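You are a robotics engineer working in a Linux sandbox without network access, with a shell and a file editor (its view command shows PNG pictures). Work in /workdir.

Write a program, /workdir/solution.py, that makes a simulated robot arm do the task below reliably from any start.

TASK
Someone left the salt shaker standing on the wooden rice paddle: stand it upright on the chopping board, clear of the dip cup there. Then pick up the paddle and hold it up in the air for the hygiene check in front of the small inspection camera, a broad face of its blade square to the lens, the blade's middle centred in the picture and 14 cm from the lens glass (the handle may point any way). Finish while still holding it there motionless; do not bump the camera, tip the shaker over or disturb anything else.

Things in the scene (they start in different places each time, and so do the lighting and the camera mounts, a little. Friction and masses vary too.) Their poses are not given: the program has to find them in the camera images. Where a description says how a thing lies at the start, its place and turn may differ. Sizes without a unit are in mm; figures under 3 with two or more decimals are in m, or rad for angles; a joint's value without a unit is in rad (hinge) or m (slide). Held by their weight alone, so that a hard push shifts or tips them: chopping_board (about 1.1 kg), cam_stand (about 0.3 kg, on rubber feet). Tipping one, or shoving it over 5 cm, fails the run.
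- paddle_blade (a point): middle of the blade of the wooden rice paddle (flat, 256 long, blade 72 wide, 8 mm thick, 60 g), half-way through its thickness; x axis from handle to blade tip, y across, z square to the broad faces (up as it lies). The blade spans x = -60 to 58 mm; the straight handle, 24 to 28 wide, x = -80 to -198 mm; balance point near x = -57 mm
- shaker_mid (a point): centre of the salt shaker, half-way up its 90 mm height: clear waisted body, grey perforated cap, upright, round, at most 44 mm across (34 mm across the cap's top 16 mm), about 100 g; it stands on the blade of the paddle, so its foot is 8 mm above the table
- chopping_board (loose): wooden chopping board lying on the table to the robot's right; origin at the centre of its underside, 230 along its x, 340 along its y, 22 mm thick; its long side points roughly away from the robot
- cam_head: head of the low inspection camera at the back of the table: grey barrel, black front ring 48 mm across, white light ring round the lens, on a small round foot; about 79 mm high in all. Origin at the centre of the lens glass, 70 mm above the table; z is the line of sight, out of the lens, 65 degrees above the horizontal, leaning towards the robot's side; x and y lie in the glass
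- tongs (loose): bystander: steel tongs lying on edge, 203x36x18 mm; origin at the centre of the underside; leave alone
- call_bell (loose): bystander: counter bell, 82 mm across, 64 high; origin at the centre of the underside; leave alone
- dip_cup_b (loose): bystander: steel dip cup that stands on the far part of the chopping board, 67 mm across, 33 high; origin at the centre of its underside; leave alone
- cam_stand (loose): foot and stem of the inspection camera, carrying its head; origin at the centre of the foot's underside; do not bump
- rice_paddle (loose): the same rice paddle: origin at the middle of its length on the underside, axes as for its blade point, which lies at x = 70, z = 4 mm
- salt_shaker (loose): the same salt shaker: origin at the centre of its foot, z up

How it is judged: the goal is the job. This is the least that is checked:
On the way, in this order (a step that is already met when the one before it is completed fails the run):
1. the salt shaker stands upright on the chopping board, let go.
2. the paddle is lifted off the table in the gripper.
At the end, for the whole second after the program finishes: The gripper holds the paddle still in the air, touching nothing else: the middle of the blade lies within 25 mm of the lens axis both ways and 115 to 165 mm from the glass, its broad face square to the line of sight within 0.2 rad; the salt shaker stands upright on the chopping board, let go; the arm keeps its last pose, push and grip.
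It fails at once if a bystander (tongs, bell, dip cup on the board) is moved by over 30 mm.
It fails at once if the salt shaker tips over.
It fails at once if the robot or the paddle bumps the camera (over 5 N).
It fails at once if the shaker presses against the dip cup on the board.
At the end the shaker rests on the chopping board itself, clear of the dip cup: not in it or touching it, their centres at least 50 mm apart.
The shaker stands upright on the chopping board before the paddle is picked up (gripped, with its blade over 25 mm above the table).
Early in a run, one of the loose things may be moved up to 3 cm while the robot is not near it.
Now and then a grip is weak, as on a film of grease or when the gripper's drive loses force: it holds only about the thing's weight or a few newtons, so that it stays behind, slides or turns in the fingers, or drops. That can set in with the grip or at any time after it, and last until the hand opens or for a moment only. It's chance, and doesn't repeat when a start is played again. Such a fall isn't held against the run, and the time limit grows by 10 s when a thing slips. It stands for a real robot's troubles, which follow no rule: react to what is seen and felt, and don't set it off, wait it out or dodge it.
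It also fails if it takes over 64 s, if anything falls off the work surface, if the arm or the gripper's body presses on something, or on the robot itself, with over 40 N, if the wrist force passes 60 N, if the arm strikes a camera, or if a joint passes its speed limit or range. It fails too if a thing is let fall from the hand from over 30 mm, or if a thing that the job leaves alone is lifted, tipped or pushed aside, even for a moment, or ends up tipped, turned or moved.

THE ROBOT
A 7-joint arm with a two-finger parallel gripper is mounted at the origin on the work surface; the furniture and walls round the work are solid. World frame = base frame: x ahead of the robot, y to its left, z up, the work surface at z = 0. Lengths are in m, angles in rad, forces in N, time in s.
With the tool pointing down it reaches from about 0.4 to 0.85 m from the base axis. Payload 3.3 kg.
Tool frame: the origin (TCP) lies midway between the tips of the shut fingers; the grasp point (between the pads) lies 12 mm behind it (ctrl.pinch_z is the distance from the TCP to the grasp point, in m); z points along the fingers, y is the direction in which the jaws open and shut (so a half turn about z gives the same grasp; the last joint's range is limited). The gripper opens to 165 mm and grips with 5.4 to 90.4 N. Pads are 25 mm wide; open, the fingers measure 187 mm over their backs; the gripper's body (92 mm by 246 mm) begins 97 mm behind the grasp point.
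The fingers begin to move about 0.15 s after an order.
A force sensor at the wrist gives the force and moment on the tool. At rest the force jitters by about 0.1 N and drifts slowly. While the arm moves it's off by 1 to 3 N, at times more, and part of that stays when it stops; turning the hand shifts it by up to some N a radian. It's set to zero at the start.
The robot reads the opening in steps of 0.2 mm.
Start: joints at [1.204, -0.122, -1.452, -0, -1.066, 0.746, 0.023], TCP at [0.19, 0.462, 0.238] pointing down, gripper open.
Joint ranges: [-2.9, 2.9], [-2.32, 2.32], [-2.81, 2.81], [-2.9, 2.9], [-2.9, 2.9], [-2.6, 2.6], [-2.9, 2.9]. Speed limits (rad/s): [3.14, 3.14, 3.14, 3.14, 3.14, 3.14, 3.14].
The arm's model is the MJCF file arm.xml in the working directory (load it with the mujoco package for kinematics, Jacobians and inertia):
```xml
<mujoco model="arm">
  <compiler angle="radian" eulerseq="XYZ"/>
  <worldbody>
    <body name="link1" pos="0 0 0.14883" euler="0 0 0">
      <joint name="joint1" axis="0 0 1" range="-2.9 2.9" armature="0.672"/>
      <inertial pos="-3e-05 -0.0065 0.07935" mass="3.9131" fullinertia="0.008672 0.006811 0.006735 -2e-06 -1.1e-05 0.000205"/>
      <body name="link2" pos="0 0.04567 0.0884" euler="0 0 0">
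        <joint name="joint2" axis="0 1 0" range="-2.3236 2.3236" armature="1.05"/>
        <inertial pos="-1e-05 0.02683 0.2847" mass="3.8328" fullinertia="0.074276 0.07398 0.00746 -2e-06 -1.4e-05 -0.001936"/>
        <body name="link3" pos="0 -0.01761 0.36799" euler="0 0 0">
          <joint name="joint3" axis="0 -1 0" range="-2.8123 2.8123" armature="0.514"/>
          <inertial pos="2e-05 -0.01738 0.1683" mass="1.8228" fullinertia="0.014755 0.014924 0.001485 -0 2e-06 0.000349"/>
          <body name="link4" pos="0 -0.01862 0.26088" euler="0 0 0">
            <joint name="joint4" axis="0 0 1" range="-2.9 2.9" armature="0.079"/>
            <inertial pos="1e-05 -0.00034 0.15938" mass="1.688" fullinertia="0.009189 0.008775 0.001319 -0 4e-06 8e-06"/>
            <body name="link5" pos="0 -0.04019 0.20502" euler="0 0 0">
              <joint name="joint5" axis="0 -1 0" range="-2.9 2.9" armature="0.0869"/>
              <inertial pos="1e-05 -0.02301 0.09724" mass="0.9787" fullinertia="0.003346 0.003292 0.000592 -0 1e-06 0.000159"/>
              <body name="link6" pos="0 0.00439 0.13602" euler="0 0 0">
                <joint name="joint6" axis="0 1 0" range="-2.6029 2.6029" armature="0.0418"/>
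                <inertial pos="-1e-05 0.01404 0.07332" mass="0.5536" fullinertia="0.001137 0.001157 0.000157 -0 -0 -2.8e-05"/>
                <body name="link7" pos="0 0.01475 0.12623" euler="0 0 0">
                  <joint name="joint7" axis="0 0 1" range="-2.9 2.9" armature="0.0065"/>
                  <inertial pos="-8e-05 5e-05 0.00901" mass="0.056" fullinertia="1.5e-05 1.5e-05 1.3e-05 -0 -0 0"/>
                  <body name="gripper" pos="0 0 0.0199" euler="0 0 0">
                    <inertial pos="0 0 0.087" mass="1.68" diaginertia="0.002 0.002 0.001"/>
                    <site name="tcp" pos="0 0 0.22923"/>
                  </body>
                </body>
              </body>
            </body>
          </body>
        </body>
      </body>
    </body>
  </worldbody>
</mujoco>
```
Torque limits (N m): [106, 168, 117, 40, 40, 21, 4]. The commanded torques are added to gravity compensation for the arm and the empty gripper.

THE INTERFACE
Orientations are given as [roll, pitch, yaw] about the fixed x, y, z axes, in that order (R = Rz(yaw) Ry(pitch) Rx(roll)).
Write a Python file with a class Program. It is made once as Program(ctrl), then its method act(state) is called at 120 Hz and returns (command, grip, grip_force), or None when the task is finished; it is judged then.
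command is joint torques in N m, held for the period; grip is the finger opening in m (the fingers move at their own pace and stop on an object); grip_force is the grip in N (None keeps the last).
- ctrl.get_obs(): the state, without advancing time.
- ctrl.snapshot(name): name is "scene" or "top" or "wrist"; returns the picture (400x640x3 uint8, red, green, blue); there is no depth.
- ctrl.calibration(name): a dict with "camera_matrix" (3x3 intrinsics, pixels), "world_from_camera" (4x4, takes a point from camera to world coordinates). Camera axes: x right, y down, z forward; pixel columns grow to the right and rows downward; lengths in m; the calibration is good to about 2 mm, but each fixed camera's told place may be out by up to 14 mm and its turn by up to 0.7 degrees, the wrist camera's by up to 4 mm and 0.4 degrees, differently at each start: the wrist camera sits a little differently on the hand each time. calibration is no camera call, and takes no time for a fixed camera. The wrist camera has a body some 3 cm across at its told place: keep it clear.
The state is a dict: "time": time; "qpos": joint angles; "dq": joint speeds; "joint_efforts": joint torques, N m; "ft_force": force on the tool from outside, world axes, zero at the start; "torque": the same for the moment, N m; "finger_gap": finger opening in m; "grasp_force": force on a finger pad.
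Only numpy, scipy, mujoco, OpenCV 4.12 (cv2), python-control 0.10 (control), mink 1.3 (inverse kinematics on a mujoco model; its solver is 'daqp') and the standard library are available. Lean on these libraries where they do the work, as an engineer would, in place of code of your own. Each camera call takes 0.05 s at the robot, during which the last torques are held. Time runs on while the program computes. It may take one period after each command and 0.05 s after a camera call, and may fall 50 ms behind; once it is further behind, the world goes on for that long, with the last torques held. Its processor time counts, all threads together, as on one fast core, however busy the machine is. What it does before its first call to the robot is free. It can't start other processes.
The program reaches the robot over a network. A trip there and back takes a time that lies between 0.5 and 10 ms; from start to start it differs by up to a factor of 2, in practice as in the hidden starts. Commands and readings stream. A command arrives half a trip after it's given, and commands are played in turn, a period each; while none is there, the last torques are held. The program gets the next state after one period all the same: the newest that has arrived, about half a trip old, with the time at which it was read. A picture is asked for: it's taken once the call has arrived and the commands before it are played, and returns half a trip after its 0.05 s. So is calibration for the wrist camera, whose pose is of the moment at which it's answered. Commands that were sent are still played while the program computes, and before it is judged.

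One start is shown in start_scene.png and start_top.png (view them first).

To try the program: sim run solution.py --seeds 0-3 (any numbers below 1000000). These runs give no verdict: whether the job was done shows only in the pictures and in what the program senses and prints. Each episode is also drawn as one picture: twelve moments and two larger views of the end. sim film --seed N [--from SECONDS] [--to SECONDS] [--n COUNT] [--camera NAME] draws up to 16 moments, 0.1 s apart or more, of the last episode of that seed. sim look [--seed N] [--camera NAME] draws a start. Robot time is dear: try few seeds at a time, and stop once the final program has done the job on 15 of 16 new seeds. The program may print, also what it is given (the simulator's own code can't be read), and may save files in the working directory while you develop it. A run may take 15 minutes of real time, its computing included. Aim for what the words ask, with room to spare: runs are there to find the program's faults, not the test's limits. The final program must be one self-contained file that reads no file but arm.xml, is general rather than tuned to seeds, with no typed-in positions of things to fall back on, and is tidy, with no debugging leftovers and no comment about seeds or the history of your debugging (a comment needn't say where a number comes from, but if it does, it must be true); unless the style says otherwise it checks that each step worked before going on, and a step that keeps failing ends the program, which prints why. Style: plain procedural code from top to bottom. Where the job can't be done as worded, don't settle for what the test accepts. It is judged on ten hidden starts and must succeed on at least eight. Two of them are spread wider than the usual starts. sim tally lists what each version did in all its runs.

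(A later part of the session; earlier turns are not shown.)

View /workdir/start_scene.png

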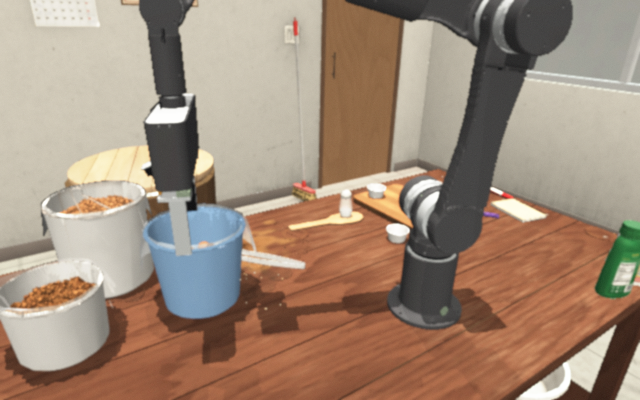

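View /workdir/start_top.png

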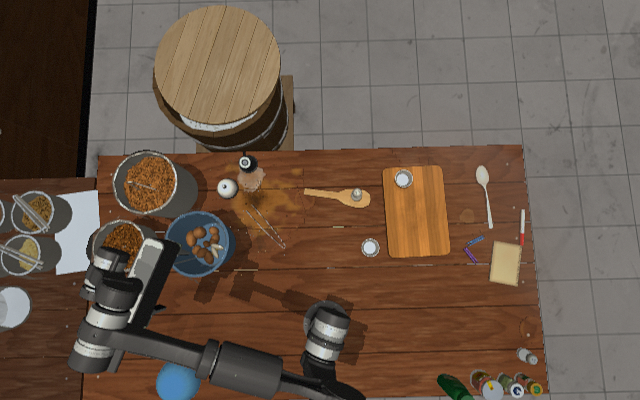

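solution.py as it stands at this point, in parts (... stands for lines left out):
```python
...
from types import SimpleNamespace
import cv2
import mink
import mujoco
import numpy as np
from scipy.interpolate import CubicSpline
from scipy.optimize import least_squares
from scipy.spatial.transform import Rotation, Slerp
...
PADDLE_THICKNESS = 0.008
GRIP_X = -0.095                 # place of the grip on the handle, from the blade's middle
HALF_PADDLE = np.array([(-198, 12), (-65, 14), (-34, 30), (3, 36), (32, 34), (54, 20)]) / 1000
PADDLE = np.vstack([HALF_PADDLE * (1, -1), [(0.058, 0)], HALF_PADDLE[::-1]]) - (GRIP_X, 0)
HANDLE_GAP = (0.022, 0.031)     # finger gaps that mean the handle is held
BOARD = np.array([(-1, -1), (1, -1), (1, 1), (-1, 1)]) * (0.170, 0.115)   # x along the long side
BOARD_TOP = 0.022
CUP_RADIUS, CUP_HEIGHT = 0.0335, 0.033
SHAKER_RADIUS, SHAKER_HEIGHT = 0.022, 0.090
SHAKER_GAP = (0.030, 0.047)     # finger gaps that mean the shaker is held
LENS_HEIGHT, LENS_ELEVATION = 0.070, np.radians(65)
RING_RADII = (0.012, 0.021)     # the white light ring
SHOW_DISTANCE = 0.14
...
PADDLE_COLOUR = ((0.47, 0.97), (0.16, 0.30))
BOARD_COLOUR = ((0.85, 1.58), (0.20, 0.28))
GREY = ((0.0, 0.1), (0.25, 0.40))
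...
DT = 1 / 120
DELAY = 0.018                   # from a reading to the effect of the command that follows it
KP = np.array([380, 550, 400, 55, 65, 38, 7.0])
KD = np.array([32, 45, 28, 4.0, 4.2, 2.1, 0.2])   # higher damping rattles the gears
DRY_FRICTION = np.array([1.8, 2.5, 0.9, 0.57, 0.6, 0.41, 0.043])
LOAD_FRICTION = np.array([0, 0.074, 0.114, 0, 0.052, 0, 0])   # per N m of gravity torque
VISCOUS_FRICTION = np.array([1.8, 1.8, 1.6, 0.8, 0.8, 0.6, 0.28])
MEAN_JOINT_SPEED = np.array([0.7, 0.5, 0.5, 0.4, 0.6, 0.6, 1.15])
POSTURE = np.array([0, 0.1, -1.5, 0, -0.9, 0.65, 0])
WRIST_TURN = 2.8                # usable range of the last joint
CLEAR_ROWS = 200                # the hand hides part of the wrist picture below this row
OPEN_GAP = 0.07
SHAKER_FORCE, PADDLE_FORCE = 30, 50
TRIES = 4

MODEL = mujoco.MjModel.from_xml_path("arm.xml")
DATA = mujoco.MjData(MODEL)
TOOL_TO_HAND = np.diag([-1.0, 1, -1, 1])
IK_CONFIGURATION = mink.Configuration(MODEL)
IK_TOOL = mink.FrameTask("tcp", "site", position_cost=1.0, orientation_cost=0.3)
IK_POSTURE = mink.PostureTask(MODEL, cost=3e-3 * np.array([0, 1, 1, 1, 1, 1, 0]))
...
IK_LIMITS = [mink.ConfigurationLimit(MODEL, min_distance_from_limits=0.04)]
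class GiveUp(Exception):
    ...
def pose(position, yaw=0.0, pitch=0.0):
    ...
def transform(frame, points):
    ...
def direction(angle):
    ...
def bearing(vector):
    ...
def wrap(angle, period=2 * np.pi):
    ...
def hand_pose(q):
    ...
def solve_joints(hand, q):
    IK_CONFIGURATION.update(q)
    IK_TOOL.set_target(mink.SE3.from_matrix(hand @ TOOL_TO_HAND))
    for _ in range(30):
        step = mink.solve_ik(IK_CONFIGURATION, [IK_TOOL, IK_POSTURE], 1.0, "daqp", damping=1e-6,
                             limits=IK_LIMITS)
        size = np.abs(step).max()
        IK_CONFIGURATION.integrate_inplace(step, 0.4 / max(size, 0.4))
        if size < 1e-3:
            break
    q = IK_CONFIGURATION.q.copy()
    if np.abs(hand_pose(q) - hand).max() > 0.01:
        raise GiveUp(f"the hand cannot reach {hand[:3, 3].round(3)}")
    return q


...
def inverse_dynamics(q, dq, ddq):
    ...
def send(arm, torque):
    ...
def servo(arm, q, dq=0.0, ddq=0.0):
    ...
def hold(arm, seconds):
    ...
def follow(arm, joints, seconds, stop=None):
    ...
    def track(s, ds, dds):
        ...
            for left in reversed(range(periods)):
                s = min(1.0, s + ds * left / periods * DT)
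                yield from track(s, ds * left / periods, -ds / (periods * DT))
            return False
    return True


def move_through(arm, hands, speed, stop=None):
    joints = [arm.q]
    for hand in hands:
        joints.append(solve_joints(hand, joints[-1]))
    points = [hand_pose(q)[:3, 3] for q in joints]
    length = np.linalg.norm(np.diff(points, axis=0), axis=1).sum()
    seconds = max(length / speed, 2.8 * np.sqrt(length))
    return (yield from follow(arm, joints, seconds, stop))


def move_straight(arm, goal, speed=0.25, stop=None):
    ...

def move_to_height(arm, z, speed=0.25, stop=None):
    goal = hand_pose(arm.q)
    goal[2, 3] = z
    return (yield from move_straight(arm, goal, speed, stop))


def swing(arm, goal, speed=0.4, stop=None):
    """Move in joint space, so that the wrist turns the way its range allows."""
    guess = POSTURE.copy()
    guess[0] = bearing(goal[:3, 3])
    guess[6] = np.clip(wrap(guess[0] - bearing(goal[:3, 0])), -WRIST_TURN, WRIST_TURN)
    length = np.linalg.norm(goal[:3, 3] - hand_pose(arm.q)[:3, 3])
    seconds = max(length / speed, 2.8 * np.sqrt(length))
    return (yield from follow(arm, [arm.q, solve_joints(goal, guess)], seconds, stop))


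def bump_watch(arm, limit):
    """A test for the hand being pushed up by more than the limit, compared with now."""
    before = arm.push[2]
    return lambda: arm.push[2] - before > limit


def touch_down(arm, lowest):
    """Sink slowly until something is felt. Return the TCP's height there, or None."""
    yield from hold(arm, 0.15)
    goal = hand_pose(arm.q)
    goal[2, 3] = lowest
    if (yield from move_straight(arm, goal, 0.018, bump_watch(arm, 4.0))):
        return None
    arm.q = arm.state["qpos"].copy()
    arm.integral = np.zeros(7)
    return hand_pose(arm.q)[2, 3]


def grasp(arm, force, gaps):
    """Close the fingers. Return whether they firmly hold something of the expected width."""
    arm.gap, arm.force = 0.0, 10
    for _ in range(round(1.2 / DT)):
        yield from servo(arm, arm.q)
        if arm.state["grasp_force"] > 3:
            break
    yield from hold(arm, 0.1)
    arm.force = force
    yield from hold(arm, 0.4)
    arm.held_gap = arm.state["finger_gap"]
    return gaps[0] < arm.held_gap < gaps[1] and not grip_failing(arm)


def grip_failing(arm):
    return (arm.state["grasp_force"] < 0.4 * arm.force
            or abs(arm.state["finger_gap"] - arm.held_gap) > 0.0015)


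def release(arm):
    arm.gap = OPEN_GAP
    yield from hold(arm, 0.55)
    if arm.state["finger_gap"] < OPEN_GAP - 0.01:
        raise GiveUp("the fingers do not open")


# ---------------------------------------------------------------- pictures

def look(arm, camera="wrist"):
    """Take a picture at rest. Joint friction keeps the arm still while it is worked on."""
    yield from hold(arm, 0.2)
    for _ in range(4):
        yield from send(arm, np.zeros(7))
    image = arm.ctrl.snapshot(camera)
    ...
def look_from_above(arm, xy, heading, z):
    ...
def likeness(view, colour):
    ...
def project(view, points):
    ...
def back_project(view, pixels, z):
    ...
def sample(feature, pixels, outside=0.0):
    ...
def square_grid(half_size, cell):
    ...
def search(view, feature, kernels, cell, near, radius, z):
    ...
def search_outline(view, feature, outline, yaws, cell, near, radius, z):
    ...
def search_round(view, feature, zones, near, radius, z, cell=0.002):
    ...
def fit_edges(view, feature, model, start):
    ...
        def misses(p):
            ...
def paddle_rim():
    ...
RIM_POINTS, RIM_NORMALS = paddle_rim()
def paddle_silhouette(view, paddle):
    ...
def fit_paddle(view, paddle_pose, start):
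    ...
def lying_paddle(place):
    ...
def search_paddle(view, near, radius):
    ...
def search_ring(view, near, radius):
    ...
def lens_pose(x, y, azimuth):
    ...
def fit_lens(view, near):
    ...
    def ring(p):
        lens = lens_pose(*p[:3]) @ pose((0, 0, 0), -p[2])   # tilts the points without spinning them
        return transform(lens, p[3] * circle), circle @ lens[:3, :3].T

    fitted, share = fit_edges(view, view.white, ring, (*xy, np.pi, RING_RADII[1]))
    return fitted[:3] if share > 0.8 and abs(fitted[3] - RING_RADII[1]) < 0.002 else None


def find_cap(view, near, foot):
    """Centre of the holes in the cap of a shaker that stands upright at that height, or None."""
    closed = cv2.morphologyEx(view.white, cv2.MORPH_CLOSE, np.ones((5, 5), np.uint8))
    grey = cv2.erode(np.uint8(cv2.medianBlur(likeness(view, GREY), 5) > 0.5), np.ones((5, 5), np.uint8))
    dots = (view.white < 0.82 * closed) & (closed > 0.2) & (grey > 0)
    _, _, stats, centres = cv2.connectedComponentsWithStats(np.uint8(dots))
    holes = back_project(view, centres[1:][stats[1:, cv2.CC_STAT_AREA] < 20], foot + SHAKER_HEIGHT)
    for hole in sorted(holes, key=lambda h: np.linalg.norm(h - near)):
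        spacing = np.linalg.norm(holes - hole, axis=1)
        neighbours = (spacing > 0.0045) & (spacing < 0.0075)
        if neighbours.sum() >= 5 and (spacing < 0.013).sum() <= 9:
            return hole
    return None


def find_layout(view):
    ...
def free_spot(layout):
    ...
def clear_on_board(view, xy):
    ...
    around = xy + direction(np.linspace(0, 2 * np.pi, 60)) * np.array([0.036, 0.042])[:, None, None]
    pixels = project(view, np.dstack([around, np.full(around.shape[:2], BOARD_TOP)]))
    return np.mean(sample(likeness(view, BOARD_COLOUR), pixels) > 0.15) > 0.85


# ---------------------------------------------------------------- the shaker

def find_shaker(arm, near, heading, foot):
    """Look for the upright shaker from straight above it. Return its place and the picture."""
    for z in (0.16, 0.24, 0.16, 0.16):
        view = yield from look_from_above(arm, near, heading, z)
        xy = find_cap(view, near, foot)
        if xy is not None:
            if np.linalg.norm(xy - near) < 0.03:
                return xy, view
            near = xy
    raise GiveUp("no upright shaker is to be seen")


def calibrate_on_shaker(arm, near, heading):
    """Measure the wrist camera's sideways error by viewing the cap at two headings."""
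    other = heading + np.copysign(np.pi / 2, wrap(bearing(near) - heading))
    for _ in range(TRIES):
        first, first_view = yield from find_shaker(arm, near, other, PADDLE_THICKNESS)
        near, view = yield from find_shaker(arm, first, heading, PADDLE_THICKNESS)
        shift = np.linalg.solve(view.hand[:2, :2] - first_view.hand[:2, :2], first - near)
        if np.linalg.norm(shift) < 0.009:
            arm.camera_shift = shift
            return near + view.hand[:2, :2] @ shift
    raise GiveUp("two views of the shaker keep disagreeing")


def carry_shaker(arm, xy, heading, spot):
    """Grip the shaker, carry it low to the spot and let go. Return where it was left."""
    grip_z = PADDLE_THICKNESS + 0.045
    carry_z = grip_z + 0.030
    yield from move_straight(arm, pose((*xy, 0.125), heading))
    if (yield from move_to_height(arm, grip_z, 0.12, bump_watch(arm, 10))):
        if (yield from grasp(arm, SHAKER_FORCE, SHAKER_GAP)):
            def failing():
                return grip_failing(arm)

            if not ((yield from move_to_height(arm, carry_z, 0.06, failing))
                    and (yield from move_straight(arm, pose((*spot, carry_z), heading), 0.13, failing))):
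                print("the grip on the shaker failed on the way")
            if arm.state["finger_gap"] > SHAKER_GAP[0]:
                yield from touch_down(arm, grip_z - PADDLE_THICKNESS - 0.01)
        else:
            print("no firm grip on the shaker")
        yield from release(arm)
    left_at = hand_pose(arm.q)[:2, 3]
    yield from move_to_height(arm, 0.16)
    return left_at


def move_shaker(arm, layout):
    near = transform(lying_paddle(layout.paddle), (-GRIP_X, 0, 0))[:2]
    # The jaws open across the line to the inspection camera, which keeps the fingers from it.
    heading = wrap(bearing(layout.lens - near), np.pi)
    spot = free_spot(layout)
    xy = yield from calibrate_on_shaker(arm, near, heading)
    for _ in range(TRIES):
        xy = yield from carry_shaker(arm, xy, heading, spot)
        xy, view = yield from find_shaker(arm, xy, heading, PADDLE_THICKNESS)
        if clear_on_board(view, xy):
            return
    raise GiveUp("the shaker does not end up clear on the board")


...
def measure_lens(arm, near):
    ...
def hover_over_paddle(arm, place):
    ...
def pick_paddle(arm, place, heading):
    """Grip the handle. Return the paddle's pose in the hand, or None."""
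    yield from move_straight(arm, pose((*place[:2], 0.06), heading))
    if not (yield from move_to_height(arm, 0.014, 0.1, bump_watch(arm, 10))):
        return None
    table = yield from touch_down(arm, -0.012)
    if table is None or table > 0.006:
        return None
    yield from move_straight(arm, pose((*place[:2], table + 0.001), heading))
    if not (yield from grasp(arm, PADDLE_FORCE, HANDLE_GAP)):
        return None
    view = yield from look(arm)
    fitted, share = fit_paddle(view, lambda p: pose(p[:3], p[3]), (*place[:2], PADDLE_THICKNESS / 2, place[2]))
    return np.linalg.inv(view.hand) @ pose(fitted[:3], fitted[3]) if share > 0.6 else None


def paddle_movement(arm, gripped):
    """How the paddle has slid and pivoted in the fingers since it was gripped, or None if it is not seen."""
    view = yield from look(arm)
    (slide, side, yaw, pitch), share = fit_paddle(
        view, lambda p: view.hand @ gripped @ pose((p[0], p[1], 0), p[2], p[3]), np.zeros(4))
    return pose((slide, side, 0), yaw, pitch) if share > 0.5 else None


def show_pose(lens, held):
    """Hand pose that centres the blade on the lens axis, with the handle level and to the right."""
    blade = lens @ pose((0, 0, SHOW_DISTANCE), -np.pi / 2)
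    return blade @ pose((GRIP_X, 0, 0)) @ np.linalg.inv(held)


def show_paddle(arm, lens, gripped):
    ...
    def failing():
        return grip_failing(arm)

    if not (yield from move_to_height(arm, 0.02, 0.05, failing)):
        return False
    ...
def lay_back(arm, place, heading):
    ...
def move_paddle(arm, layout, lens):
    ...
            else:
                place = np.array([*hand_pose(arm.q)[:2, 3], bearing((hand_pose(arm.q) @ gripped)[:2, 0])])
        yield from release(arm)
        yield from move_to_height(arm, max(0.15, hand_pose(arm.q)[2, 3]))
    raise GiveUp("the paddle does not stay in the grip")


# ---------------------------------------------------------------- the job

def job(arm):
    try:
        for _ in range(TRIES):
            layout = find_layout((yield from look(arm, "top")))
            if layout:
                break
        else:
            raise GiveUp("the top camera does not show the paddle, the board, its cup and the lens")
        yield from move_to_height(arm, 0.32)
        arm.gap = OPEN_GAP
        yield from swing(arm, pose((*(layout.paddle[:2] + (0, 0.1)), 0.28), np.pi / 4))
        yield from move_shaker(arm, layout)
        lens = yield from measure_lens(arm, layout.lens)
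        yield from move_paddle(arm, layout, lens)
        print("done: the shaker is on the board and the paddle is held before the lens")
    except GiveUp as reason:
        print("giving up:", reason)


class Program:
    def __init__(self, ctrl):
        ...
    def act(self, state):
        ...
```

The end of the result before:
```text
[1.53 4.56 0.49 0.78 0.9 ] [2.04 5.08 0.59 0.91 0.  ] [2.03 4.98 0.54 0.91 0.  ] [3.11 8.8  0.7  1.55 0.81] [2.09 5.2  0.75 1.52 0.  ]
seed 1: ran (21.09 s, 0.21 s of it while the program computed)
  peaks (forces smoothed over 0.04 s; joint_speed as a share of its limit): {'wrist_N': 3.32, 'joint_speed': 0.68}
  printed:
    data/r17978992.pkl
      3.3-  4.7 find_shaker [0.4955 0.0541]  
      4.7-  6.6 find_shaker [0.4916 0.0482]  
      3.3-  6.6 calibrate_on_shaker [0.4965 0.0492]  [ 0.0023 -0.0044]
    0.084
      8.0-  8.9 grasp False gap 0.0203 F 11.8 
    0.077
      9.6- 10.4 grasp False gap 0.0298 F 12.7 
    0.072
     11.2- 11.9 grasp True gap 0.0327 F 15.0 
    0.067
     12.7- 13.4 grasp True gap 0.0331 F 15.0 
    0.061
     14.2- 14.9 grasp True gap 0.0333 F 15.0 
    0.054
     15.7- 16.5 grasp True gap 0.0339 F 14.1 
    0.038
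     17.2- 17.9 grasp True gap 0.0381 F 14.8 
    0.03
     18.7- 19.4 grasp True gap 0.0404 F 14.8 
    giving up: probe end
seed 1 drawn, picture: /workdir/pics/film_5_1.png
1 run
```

```bash
cd /workdir; python - <<'E'
s=open('solution.py').read()
def rep(a,b):
    global s
    assert a in s,a
    s=s.replace(a,b)
def between(a,b,new):
    global s
    i=s.index(a); j=s.index(b,i); s=s[:i]+new+s[j:]
between("def swing(","def bump_watch",'''def joints_for(goal):
    guess = POSTURE.copy()
    guess[0] = bearing(goal[:3, 3])
    guess[6] = np.clip(wrap(guess[0] - bearing(goal[:3, 0])), -WRIST_TURN, WRIST_TURN)
    return solve_joints(goal, guess)


def swing(arm, goal, speed=0.4, stop=None):
    """Move in joint space, so that the wrist turns the way its range allows."""
    length = np.linalg.norm(goal[:3, 3] - hand_pose(arm.q)[:3, 3])
    return (yield from follow(arm, [arm.q, joints_for(goal)], travel_time(length, speed), stop))


''')
rep('''    seconds = max(length / speed, 2.8 * np.sqrt(length))
    return (yield from follow(arm, joints, seconds, stop))''','''    return (yield from follow(arm, joints, travel_time(length, speed), stop))''')
rep("def move_through(",'''def travel_time(length, speed):
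    """Duration for a mean speed, stretched on short moves to keep the acceleration gentle."""
    return max(length / speed, 2.8 * np.sqrt(length))


def move_through(''')
rep('''    q = IK_CONFIGURATION.q.copy()
    if np.abs(hand_pose(q) - hand).max() > 0.01:
        raise GiveUp(f"the hand cannot reach {hand[:3, 3].round(3)}")
''','''    q = IK_CONFIGURATION.q.copy()
    if np.abs(hand_pose(q) - hand).max() > 0.01:
        raise GiveUp(f"the hand cannot reach {hand[:3, 3].round(3)}")
''')
between("def touch_down(","def grasp(",'''def touch_down(arm, lowest):
    """Sink slowly until something is felt or the fingers shut. Return whether that happened."""
    yield from hold(arm, 0.15)
    bumped = bump_watch(arm, 4.5)
    if (yield from move_to_height(arm, lowest, 0.018, lambda: bumped() or arm.state["finger_gap"] < 0.02)):
        return False
    arm.q = arm.state["qpos"].copy()
    arm.integral = np.zeros(7)
    return True


''')
rep("> 0.0015)","> 0.001)")
between("def release(","# ------",'''def release(arm):
    arm.gap = OPEN_GAP
    for _ in range(20):
        yield from hold(arm, 0.1)
        if arm.state["finger_gap"] > OPEN_GAP - 0.005:
            return
    raise GiveUp("the fingers do not open")


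''')
rep("def find_cap(view, near, foot):","def find_cap(view, near):")
rep("shaker that stands upright at that height, or None","shaker that stands upright, or None")
rep("holes = back_project(view, centres[1:][stats[1:, cv2.CC_STAT_AREA] < 20], foot + SHAKER_HEIGHT)",
    "small = stats[1:, cv2.CC_STAT_AREA] < 20\n    holes = back_project(view, centres[1:][small], PADDLE_THICKNESS + SHAKER_HEIGHT)")
rep("def find_shaker(arm, near, heading, foot):","def find_shaker(arm, near, heading):")
rep("for z in (0.16, 0.24, 0.16, 0.16):","for z in (0.18, 0.26, 0.18, 0.18):")
rep("find_cap(view, near, foot)","find_cap(view, near)")
rep("other, PADDLE_THICKNESS)","other)"); rep("heading, PADDLE_THICKNESS)","heading)")
between("def carry_shaker(","def move_shaker(",'''def take_to_safety(arm, places, heading):
    """Bring a shaker that has slipped, but is still in the fingers, over the nearest safe place."""
    def lost():
        return arm.state["finger_gap"] < SHAKER_GAP[0]

    yield from hold(arm, 0.2)
    here = hand_pose(arm.q)[:3, 3]
    place = min(places, key=lambda xy: np.linalg.norm(xy - here[:2]))
    if not lost() and np.linalg.norm(place - here[:2]) > 0.005:
        z = here[2] + 0.02      # it may hang that much lower now
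        if (yield from move_to_height(arm, z, 0.06, lost)):
            yield from move_straight(arm, pose((*place, z), heading), 0.13, lost)


def carry_shaker(arm, xy, heading, spot):
    """Grip the shaker, carry it low to the spot and let go. Return where it was left."""
    def failing():
        return grip_failing(arm)

    # The fingertips reach the top of the tapered body, so any sliding shows in the finger gap.
    grip_z = PADDLE_THICKNESS + 0.045
    carry_z = grip_z + 0.030
    yield from move_straight(arm, pose((*xy, 0.125), heading))
    if not (yield from move_to_height(arm, grip_z, 0.12, bump_watch(arm, 10))):
        print("the fingers met something on the way down to the shaker")
    elif not (yield from grasp(arm, SHAKER_FORCE, SHAKER_GAP)):
        print("no firm grip on the shaker")
    else:
        if not ((yield from move_to_height(arm, carry_z, 0.06, failing))
                and (yield from move_straight(arm, pose((*spot, carry_z), heading), 0.13, failing))):
            print("the grip on the shaker is failing")
            yield from take_to_safety(arm, (xy, spot), heading)
        if arm.state["finger_gap"] > SHAKER_GAP[0]:
            yield from touch_down(arm, grip_z - PADDLE_THICKNESS - 0.005)
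    yield from release(arm)
    yield from move_to_height(arm, 0.15)
    return hand_pose(arm.q)[:2, 3]


''')
rep('''    table = yield from touch_down(arm, -0.012)
    if table is None or table > 0.006:
        return None
    yield from move_straight(arm, pose((*place[:2], table + 0.001), heading))
''','''    if not (yield from touch_down(arm, -0.012)) or hand_pose(arm.q)[2, 3] > 0.006:
        return None
    yield from move_straight(arm, pose((*place[:2], hand_pose(arm.q)[2, 3] + 0.001), heading))
''')
between("def paddle_movement(","# ---------------------------------------------------------------- the job",'''def still_in_place(arm, gripped):
    """Whether the wrist camera sees the paddle in the hand just as it was gripped."""
    view = yield from look(arm)
    moved, share = fit_paddle(view, lambda p: view.hand @ gripped @ pose((p[0], p[1], 0), p[2], p[3]), np.zeros(4))
    return share > 0.5 and (np.abs(moved) < (0.004, 0.004, 0.05, 0.06)).all() and not grip_failing(arm)


def show_pose(lens, gripped):
    """Hand pose that centres the blade on the lens axis and squares it to it.

    The handle points to the right, where the table is free, as nearly as the last joint allows.
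    """
    for spin in (0, 0.4, -0.4, 0.8, -0.8, 1.2):
        hand = lens @ pose((0, 0, SHOW_DISTANCE), spin - np.pi / 2) @ pose((GRIP_X, 0, 0)) @ np.linalg.inv(gripped)
        try:
            if abs(joints_for(hand)[6]) < WRIST_TURN - 0.2:
                return hand
        except GiveUp:
            continue
    raise GiveUp("the place before the lens is out of reach")


def show_paddle(arm, lens, gripped):
    """Take the paddle to the lens, checking it on the way. Return whether it is held there."""
    def failing():
        return grip_failing(arm)

    goal = show_pose(lens, gripped)
    stages = [(move_to_height, 0.025, 0.05), (move_to_height, 0.24, 0.25),
              (swing, pose(0.05 * lens[:3, 2]) @ goal, 0.25), (move_straight, goal, 0.08)]
    for move, target, speed in stages:
        if not ((yield from move(arm, target, speed, failing)) and (yield from still_in_place(arm, gripped))):
            return False
    yield from hold(arm, 0.3)
    if not (yield from still_in_place(arm, gripped)):
        return False
    if np.linalg.norm((hand_pose(arm.state["qpos"]) - goal)[:3, 3]) > 0.008:
        raise GiveUp("the arm does not settle before the lens")
    return True


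def lay_back(arm, place, heading):
    """Lay the paddle where it lay. The arc about its tip also flattens one that hangs down."""
    def lost():
        return arm.state["finger_gap"] < HANDLE_GAP[0]

    def on_arc(angle, lift=0.0):
        xy = place[:2] + length * (1 - np.cos(angle)) * direction(place[2])
        return pose((*xy, PADDLE_THICKNESS / 2 + length * np.sin(angle) + lift), heading)

    length = PADDLE[:, 0].max()
    angle = np.arcsin(np.clip((hand_pose(arm.q)[2, 3] - PADDLE_THICKNESS / 2) / length, 0, 1))
    if angle == np.pi / 2:
        if not ((yield from move_to_height(arm, 0.25, 0.25, lost))
                and (yield from swing(arm, on_arc(angle, 0.09), 0.25, lost))):
            return
    if (yield from move_straight(arm, on_arc(angle), 0.15, lost)):
        bumped = bump_watch(arm, 10)
        yield from move_through(arm, map(on_arc, np.linspace(angle, 0, 7)[1:]), 0.12, lambda: bumped() or lost())


def move_paddle(arm, layout):
    place = layout.paddle
    lens = yield from measure_lens(arm, layout.lens)
    for _ in range(TRIES):
        place, heading = yield from hover_over_paddle(arm, place)
        gripped = yield from pick_paddle(arm, place, heading)
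        dropped = False
        if gripped is None:
            print("no firm grip on the paddle")
        elif (yield from show_paddle(arm, lens, gripped)):
            return
        else:
            print("the grip on the paddle is failing")
            yield from hold(arm, 0.2)
            if arm.state["finger_gap"] > HANDLE_GAP[0]:
                yield from lay_back(arm, place, heading)
            last = hand_pose(arm.q) @ gripped
            place = np.array([*last[:2, 3], bearing(last[:2, 0])])
            dropped = last[2, 3] > 0.05
        yield from release(arm)
        yield from move_to_height(arm, max(0.15, hand_pose(arm.q)[2, 3]))
        if dropped:     # the fall may have nudged the inspection camera
            lens = yield from measure_lens(arm, lens[:2, 3])
    raise GiveUp("the paddle does not stay in the grip")


''')
rep('''        yield from swing(arm, pose((*(layout.paddle[:2] + (0, 0.1)), 0.28), np.pi / 4))
''','')
rep('''        lens = yield from measure_lens(arm, layout.lens)
        yield from move_paddle(arm, layout, lens)''','''        yield from move_paddle(arm, layout)''')
open('solution.py','w').write(s)
h=open('harness.txt').read()
h=h.replace('paddle_movement','still_in_place').replace('lay_back','lay_back take_to_safety').replace("F {arm.state['grasp_force']:.1f}\"","F {arm.state['grasp_force']:.1f} z {hand_pose(arm.q)[2,3]:.4f}\"")
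open('harness.txt','w').write(h)
E
cat solution.py harness.txt > dev.py; sim run dev.py --seeds 10,20,23,28 || sim run dev.py --seeds 20-23
```

```text
seed 10: ran (33.33 s, 0.23 s of it while the program computed)
  peaks (forces smoothed over 0.04 s; joint_speed as a share of its limit): {'wrist_N': 5.72, 'joint_speed': 0.69}
  printed:
    data/r18123273.pkl
      1.3-  3.7 find_shaker [ 0.4436 -0.0871]  
      3.7-  5.5 find_shaker [ 0.4397 -0.0932]  
      1.3-  5.5 calibrate_on_shaker [ 0.4447 -0.092 ]  [ 0.0026 -0.0044]
      7.2-  8.1 grasp True gap 0.0359 F 29.6 z 0.0530 
     10.8- 12.1 touch_down True gap 0.0359 F 30.1 z 0.0670 
      5.5- 13.3 carry_shaker [ 0.3956 -0.3842]  
     13.3- 14.4 find_shaker [ 0.3949 -0.384 ]  
                  fit [0.5375 0.1928 3.4778 0.0206] 1.0
                  fit [0.5375 0.1927 3.4757 0.0206] 1.0
     14.4- 17.9 measure_lens [ 0.5375  0.1927  0.07   -2.8075  0.4363  0.    ]  
                  fit [ 0.5352 -0.0767  3.2659] 0.96
                  fit [ 0.533  -0.0771  3.2665] 1.0
     17.9- 22.5 hover_over_paddle (array([ 0.533 , -0.0771,  3.2665]), np.float64(6.408068073529745))  
     23.9- 24.9 touch_down True gap 0.0699 F 1.5 z 0.0001 
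     25.3- 26.1 grasp True gap 0.0259 F 50.4 z 0.0011 
                  fit [ 0.5334 -0.0774 -0.0032  3.2687] 1.0
     22.5- 26.4 pick_paddle [ 0.0003 -0.0007 -0.0034 -3.1395  0.0002 -0.0001]  
                  fit [-0.0004  0.0001  0.0002  0.0092] 1.0
     26.9- 27.1 still_in_place True gap 0.0259 F 50.0 z 0.0250 
                  fit [-0.0001  0.0001  0.     -0.0045] 1.0
     28.5- 28.8 still_in_place True gap 0.0259 F 50.0 z 0.2400 
                  fit [-0.0004  0.0003  0.0007 -0.0204] 1.0
     30.2- 30.4 still_in_place True gap 0.0259 F 50.0 z 0.2455 
                  fit [-0.0003  0.0003  0.0013 -0.0204] 1.0
     31.1- 31.4 still_in_place True gap 0.0259 F 50.0 z 0.2002 
                  fit [-0.0004  0.0003  0.0006 -0.0209] 1.0
     31.7- 32.0 still_in_place True gap 0.0259 F 50.0 z 0.2002 
     26.4- 32.0 show_paddle True  
    done: the shaker is on the board and the paddle is held before the lens
seed 20: ran (33.71 s, 0.27 s of it while the program computed)
  peaks (forces smoothed over 0.04 s; joint_speed as a share of its limit): {'wrist_N': 6.07, 'joint_speed': 0.7}
  printed:
    data/r18122864.pkl
      1.4-  3.7 find_shaker [ 0.4349 -0.0919]  
      3.7-  5.6 find_shaker [ 0.4328 -0.0934]  
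      1.4-  5.6 calibrate_on_shaker [ 0.4347 -0.0937]  [ 0.0007 -0.0017]
      7.3-  8.1 grasp True gap 0.0359 F 29.6 z 0.0530 
     10.9- 12.2 touch_down True gap 0.0359 F 30.1 z 0.0670 
      5.6- 13.4 carry_shaker [ 0.3355 -0.373 ]  
     13.4- 14.5 find_shaker [ 0.3368 -0.3732]  
                  fit [0.5904 0.1475 2.9209 0.0208] 1.0
                  fit [0.5904 0.1478 2.9147 0.0208] 1.0
     14.5- 17.8 measure_lens [0.5904 0.1478 0.07   2.9147 0.4363 0.    ]  
                  fit [ 0.4901 -0.0114  4.1328] 0.91
                  fit [ 0.4905 -0.0114  4.1335] 0.81
     17.8- 21.6 hover_over_paddle (array([ 0.4905, -0.0114,  4.1335]), np.float64(4.1335178428707815))  
     23.0- 23.9 touch_down True gap 0.0699 F 0.0 z 0.0002 
     24.3- 25.2 grasp True gap 0.0259 F 50.0 z 0.0012 
                  fit [ 0.4906 -0.0101  0.0042  4.1357] 0.88
     21.6- 25.4 pick_paddle [-0.001  -0.0006  0.0039  0.0006  0.0002 -0.0001]  
                  fit [-0.0001 -0.      0.0005  0.0008] 0.88
     26.0- 26.2 still_in_place True gap 0.0259 F 50.0 z 0.0250 
                  fit [ 0.0001  0.0001 -0.      0.0033] 0.88
     27.6- 27.8 still_in_place True gap 0.0259 F 50.0 z 0.2400 
                  fit [ 0.0004  0.0001  0.0007 -0.0012] 0.88
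     30.6- 30.8 still_in_place True gap 0.0259 F 50.0 z 0.2384 
                  fit [ 0.0003  0.0002  0.0008 -0.0017] 0.87
     31.5- 31.7 still_in_place True gap 0.0259 F 50.0 z 0.1931 
                  fit [ 0.0003  0.0001  0.0013 -0.0016] 0.87
     32.1- 32.3 still_in_place True gap 0.0259 F 50.0 z 0.1931 
     25.4- 32.3 show_paddle True  
    done: the shaker is on the board and the paddle is held before the lens
seed 23: ran (43.37 s, 0.24 s of it while the program computed)
  peaks (forces smoothed over 0.04 s; joint_speed as a share of its limit): {'wrist_N': 6.2, 'joint_speed': 0.69}
  printed:
    data/r18123009.pkl
      1.4-  3.5 find_shaker [0.4196 0.0164]  
      3.5-  5.4 find_shaker [0.4205 0.014 ]  
      1.4-  5.4 calibrate_on_shaker [0.4212 0.0156]  [ 0.0018 -0.0004]
      7.1-  7.9 grasp True gap 0.0359 F 29.5 z 0.0530 
     11.5- 12.8 touch_down True gap 0.0359 F 29.9 z 0.0670 
      5.4- 14.0 carry_shaker [ 0.3905 -0.3873]  
     14.0- 15.1 find_shaker [ 0.3886 -0.3866]  
                  fit [0.4968 0.2824 2.848  0.021 ] 1.0
                  fit [0.4966 0.2827 2.8485 0.021 ] 1.0
     15.1- 18.6 measure_lens [0.4966 0.2827 0.07   2.8485 0.4363 0.    ]  
                  fit [ 0.4593 -0.0728  1.9485] 0.96
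                  fit [ 0.4597 -0.0723  1.947 ] 0.81
     18.6- 22.1 hover_over_paddle (array([ 0.4597, -0.0723,  1.947 ]), np.float64(1.9470444376587213))  
     23.6- 24.5 touch_down True gap 0.0699 F 0.0 z 0.0002 
     24.9- 25.8 grasp True gap 0.0259 F 50.0 z 0.0012 
                  fit [ 0.4595 -0.0735  0.0067  1.9427] 1.0
     22.1- 26.0 pick_paddle [-0.0007  0.0006  0.0063 -0.0031 -0.0001  0.    ]  
                  fit [ 0.0012 -0.     -0.0075  0.1199] 1.0
     26.5- 26.8 still_in_place False gap 0.0257 F 49.7 z 0.0250 
     26.0- 26.8 show_paddle False  
    the grip on the paddle is failing
     27.0- 27.8 lay_back None  
                  fit [ 0.4573 -0.0703  1.9404] 0.95
                  fit [ 0.4578 -0.0697  1.9399] 0.81
     29.3- 32.3 hover_over_paddle (array([ 0.4578, -0.0697,  1.9399]), np.float64(1.939879540430862))  
     33.8- 34.7 touch_down True gap 0.0699 F 0.0 z 0.0002 
     35.1- 36.0 grasp True gap 0.0259 F 50.0 z 0.0012 
                  fit [ 0.4573 -0.0709  0.0066  1.9358] 0.98
     32.3- 36.2 pick_paddle [-0.0008  0.0006  0.0063 -0.0018  0.0003 -0.0004]  
                  fit [-0.0003 -0.0004 -0.0011  0.0026] 0.96
     36.7- 37.0 still_in_place True gap 0.0259 F 50.0 z 0.0250 
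                  fit [ 0.0002 -0.0001  0.0004  0.0061] 0.98
     38.3- 38.6 still_in_place True gap 0.0259 F 50.0 z 0.2400 
                  fit [ 0.0002  0.0002 -0.0007  0.0008] 0.94
     40.2- 40.5 still_in_place True gap 0.0259 F 50.0 z 0.2368 
                  fit [0.0001 0.0001 0.0014 0.0032] 0.98
     41.2- 41.4 still_in_place True gap 0.0259 F 50.0 z 0.1915 
                  fit [0.     0.0001 0.0007 0.0034] 0.98
     41.8- 42.0 still_in_place True gap 0.0259 F 50.0 z 0.1915 
     36.2- 42.0 show_paddle True  
    done: the shaker is on the board and the paddle is held before the lens
seed 28: ran (32.77 s, 0.23 s of it while the program computed)
  peaks (forces smoothed over 0.04 s; joint_speed as a share of its limit): {'wrist_N': 6.77, 'joint_speed': 0.71}
  printed:
    data/r18122912.pkl
      1.3-  5.0 find_shaker [ 0.4909 -0.1718]  
      5.0-  6.7 find_shaker [ 0.4851 -0.1711]  
      1.3-  6.7 calibrate_on_shaker [ 0.4877 -0.1744]  [-0.0029 -0.003 ]
      8.4-  9.2 grasp True gap 0.0359 F 29.6 z 0.0530 
     11.2- 12.5 touch_down True gap 0.0359 F 29.9 z 0.0671 
      6.7- 13.7 carry_shaker [ 0.3749 -0.3349]  
     13.7- 14.8 find_shaker [ 0.3762 -0.3349]  
                  fit [0.5068 0.1993 3.2782 0.0207] 1.0
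                  fit [0.5067 0.1991 3.2958 0.0207] 1.0
     14.8- 18.1 measure_lens [ 0.5067  0.1991  0.07   -2.9874  0.4363  0.    ]  
                  fit [ 0.3907 -0.1171  5.8188] 0.96
                  fit [ 0.3898 -0.1174  5.8183] 0.95
     18.1- 21.9 hover_over_paddle (array([ 0.3898, -0.1174,  5.8183]), np.float64(5.818333985221402))  
     23.3- 24.2 touch_down True gap 0.0699 F 3.4 z 0.0000 
     24.6- 25.5 grasp True gap 0.0259 F 50.0 z 0.0010 
                  fit [ 0.3878 -0.1165  0.0019  5.8193] 0.87
     21.9- 25.7 pick_paddle [-0.0022 -0.0003  0.0016 -0.     -0.0003  0.0001]  
                  fit [ 0.      0.0001 -0.0006  0.0015] 0.87
     26.3- 26.5 still_in_place True gap 0.0259 F 50.0 z 0.0250 
                  fit [-0.0002 -0.     -0.0002  0.0018] 0.87
     27.9- 28.1 still_in_place True gap 0.0259 F 50.0 z 0.2400 
                  fit [0.0005 0.     0.0001 0.002 ] 0.81
     29.6- 29.9 still_in_place True gap 0.0259 F 50.0 z 0.2407 
                  fit [0.0005 0.     0.0007 0.0005] 0.85
     30.6- 30.8 still_in_place True gap 0.0259 F 50.0 z 0.1953 
                  fit [0.0005 0.     0.0004 0.0009] 0.85
     31.2- 31.4 still_in_place True gap 0.0259 F 50.0 z 0.1953 
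     25.7- 31.4 show_paddle True  
    done: the shaker is on the board and the paddle is held before the lens
seed 10 drawn, picture: /workdir/pics/film_9_10.png
seed 20 drawn, picture: /workdir/pics/film_9_20.png
seed 23 drawn, picture: /workdir/pics/film_9_23.png
seed 28 drawn, picture: /workdir/pics/film_9_28.png
4 run
```

```bash
cd /workdir; python - <<'E'
s=open('solution.py').read()
def rep(a,b):
    global s
    assert a in s,a
    s=s.replace(a,b)
def between(a,b,new):
    global s
    i=s.index(a); j=s.index(b,i); s=s[:i]+new+s[j:]
rep("OPEN_GAP = 0.07\n","SHAKER_OPEN, PADDLE_OPEN = 0.07, 0.048\n")
rep("def release(arm):\n    arm.gap = OPEN_GAP","def release(arm, gap):\n    arm.gap = gap")
rep("> OPEN_GAP - 0.005","> gap - 0.003")
rep("arm.gap = OPEN_GAP","arm.gap = SHAKER_OPEN")
rep("    yield from release(arm)\n    yield from move_to_height(arm, 0.15)","    yield from release(arm, SHAKER_OPEN)\n    yield from move_to_height(arm, 0.15)")
rep("yield from release(arm)\n","yield from release(arm, PADDLE_OPEN)\n")
rep("    place = layout.paddle\n","    place = layout.paddle\n    arm.gap = PADDLE_OPEN\n")
rep(".max() > 0.01:",".max() > 0.003:")
rep("def take_to_safety(arm, places, heading):",'''def move_level(arm, xy, cup, stop):
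    """Move slowly at the present height to xy, bending the path away from the cup."""
    start = hand_pose(arm.q)
    from_cup = np.linspace(start[:2, 3], xy, 7) - cup
    distance = np.linalg.norm(from_cup, axis=1, keepdims=True)
    berth = np.minimum(0.115, np.linspace(distance[0], distance[-1], 7))
    path = cup + from_cup * np.maximum(1, berth / distance)
    hands = [pose((*point, start[2, 3]), bearing(start[:2, 0])) for point in path[1:]]
    return (yield from move_through(arm, hands, 0.13, stop))


def take_to_safety(arm, places, cup):''')
rep('''        z = here[2] + 0.02      # it may hang that much lower now
        if (yield from move_to_height(arm, z, 0.06, lost)):
            yield from move_straight(arm, pose((*place, z), heading), 0.13, lost)''','''        if (yield from move_to_height(arm, here[2] + 0.016, 0.06, lost)):   # it may hang lower now
            yield from move_level(arm, place, cup, lost)''')
rep("def carry_shaker(arm, xy, heading, spot):","def carry_shaker(arm, xy, heading, spot, cup):")
rep("carry_z = grip_z + 0.030","carry_z = grip_z + 0.034")
rep("(yield from move_straight(arm, pose((*spot, carry_z), heading), 0.13, failing))","(yield from move_level(arm, spot, cup, failing))")
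rep("take_to_safety(arm, (xy, spot), heading)","take_to_safety(arm, (xy, spot), cup)")
rep("carry_shaker(arm, xy, heading, spot)\n","carry_shaker(arm, xy, heading, spot, layout.cup)\n")
rep('''Return the paddle's pose in the hand, or None."""''','''Return the paddle's pose in the hand as the wrist camera sees it, or None."""''')
rep('''np.zeros(4))
    return share''','''np.zeros(4))
    yield from hold(arm, 0.05)
    return share''')
rep("    goal = show_pose(lens, gripped)\n",'''    held = gripped.copy()
    held[2, 3] = PADDLE_THICKNESS / 2 - hand_pose(arm.q)[2, 3]   # the table tells depth better than a picture
    goal = show_pose(lens, held)
''')
rep("def show_pose(lens, gripped):","def show_pose(lens, held):")
rep("@ np.linalg.inv(gripped)","@ np.linalg.inv(held)")
open('solution.py','w').write(s)
E
cat > inj.txt <<'E'
_gf=grip_failing
_fired=set()
def grip_failing(arm):
    h=hand_pose(arm.q)
    if arm.force==SHAKER_FORCE and h[2,3]>.08:
        y0=_D.setdefault('y0',h[1,3])
        if 'a' not in _fired and y0-h[1,3]>.07: _fired.add('a'); return True
    if arm.force==PADDLE_FORCE and 'b' not in _fired and h[2,2]<.95 and h[2,3]<.21:
        _fired.add('b'); return True
    return _gf(arm)
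E
cat solution.py harness.txt inj.txt > dev.py; sim run dev.py --seeds 21,22 | grep -v "   fit"
```

```text
seed 21: stopped at 64.00 s: out of time (64.0 s, 0.23 s of it while the program computed)
  peaks (forces smoothed over 0.04 s; joint_speed as a share of its limit): {'wrist_N': 6.94, 'joint_speed': 0.7}
  printed:
    data/r18293880.pkl
      1.3-  3.6 find_shaker [0.5217 0.0284]  
      3.6-  5.4 find_shaker [0.5203 0.0292]  
      1.3-  5.4 calibrate_on_shaker [0.5206 0.028 ]  [-0.0011 -0.0005]
      7.1-  7.9 grasp False gap 0.0372 F 2.3 z 0.0530 
    no firm grip on the shaker
      5.4-  9.2 carry_shaker [0.5206 0.028 ]  
      9.2- 10.3 find_shaker [0.5185 0.0286]  
     12.0- 12.8 grasp True gap 0.0361 F 29.5 z 0.0530 
    the grip on the shaker is failing
     14.4- 15.8 take_to_safety None  
     15.8- 18.5 touch_down True gap 0.0361 F 29.8 z 0.0536 
     10.3- 19.7 carry_shaker [0.5186 0.0287]  
     19.7- 20.8 find_shaker [0.5165 0.0291]  
     22.5- 23.3 grasp True gap 0.0361 F 29.5 z 0.0530 
     26.9- 28.3 touch_down True gap 0.0361 F 29.7 z 0.0671 
     20.8- 29.5 carry_shaker [ 0.3953 -0.3441]  
     29.5- 30.6 find_shaker [ 0.3932 -0.3434]  
     30.6- 34.2 measure_lens [0.5788 0.3117 0.07   2.8571 0.4363 0.    ]  
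     34.2- 38.0 hover_over_paddle (array([ 0.4556, -0.0442,  0.8581]), np.float64(0.8581261230555255))  
     39.4- 40.3 touch_down True gap 0.0480 F 0.4 z 0.0001 
     40.7- 41.5 grasp True gap 0.0259 F 50.0 z 0.0011 
     38.0- 41.8 pick_paddle [-0.0018  0.0005  0.0049  0.0005 -0.0003  0.0002]  
     42.3- 42.7 still_in_place True gap 0.0259 F 50.0 z 0.0250 
     44.0- 44.3 still_in_place True gap 0.0259 F 50.0 z 0.2400 
     45.8- 46.2 still_in_place True gap 0.0259 F 50.0 z 0.2398 
     41.8- 46.6 show_paddle False  
    the grip on the paddle is failing
     46.8- 51.4 lay_back None  
     52.8- 56.2 hover_over_paddle (array([ 0.4552, -0.0439,  0.8596]), np.float64(0.8596062454761504))  
     57.6- 58.6 touch_down True gap 0.0480 F 1.7 z 0.0001 
     59.0- 59.8 grasp True gap 0.0259 F 50.0 z 0.0011 
     56.2- 60.0 pick_paddle [-0.0018  0.0005  0.005   0.001  -0.0002  0.0001]  
     60.5- 60.9 still_in_place True gap 0.0259 F 50.0 z 0.0250 
     62.2- 62.5 still_in_place True gap 0.0259 F 50.0 z 0.2400 
seed 22: ran (63.88 s, 0.23 s of it while the program computed)
  peaks (forces smoothed over 0.04 s; joint_speed as a share of its limit): {'wrist_N': 6.07, 'joint_speed': 0.71}
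  printed:
    data/r18293880.pkl
      1.3-  3.9 find_shaker [ 0.5407 -0.1484]  
      3.9-  5.6 find_shaker [ 0.5408 -0.151 ]  
      1.3-  5.6 calibrate_on_shaker [ 0.5421 -0.1497]  [ 0.0015 -0.001 ]
      7.3-  8.1 grasp True gap 0.0359 F 29.5 z 0.0530 
    the grip on the shaker is failing
      9.6- 11.1 take_to_safety None  
     11.1- 13.7 touch_down True gap 0.0359 F 29.9 z 0.0535 
      5.6- 15.0 carry_shaker [ 0.5423 -0.1497]  
     15.0- 16.0 find_shaker [ 0.5414 -0.1494]  
     17.7- 18.6 grasp True gap 0.0359 F 29.5 z 0.0530 
     21.3- 22.8 touch_down True gap 0.0359 F 30.0 z 0.0670 
     16.0- 24.0 carry_shaker [ 0.4102 -0.4076]  
     24.0- 25.1 find_shaker [ 0.4093 -0.4076]  
     25.1- 28.4 measure_lens [ 0.6069  0.1382  0.07   -3.0244  0.4363  0.    ]  
     28.4- 31.9 hover_over_paddle (array([ 0.5052, -0.0494,  5.1091]), np.float64(5.1091371698067745))  
     33.3- 34.2 touch_down True gap 0.0480 F 2.0 z 0.0001 
     34.6- 35.4 grasp True gap 0.0259 F 50.0 z 0.0011 
     31.9- 35.6 pick_paddle [-0.0012 -0.0002  0.0025 -0.0008  0.0003 -0.0004]  
     36.2- 36.5 still_in_place True gap 0.0259 F 50.0 z 0.0250 
     37.8- 38.2 still_in_place True gap 0.0259 F 50.0 z 0.2400 
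     40.5- 40.9 still_in_place True gap 0.0259 F 50.0 z 0.2395 
     35.6- 41.3 show_paddle False  
    the grip on the paddle is failing
     41.5- 47.1 lay_back None  
     48.5- 51.9 hover_over_paddle (array([ 0.5041, -0.0494,  5.1113]), np.float64(5.111272435210576))  
     53.3- 54.3 touch_down True gap 0.0480 F 0.1 z 0.0001 
     54.7- 55.4 grasp True gap 0.0259 F 50.2 z 0.0011 
     51.9- 55.7 pick_paddle [-0.0009 -0.0002  0.0024 -0.0022  0.0001 -0.0004]  
     56.2- 56.6 still_in_place True gap 0.0259 F 50.0 z 0.0250 
     57.9- 58.2 still_in_place True gap 0.0259 F 50.0 z 0.2400 
     60.6- 60.9 still_in_place True gap 0.0259 F 50.0 z 0.2396 
     61.6- 61.9 still_in_place True gap 0.0259 F 50.0 z 0.1942 
     62.2- 62.6 still_in_place True gap 0.0259 F 50.0 z 0.1942 
     55.7- 62.6 show_paddle True  
    done: the shaker is on the board and the paddle is held before the lens
seed 21 drawn, picture: /workdir/pics/film_11_21.png
seed 22 drawn, picture: /workdir/pics/film_11_22.png
2 run
```

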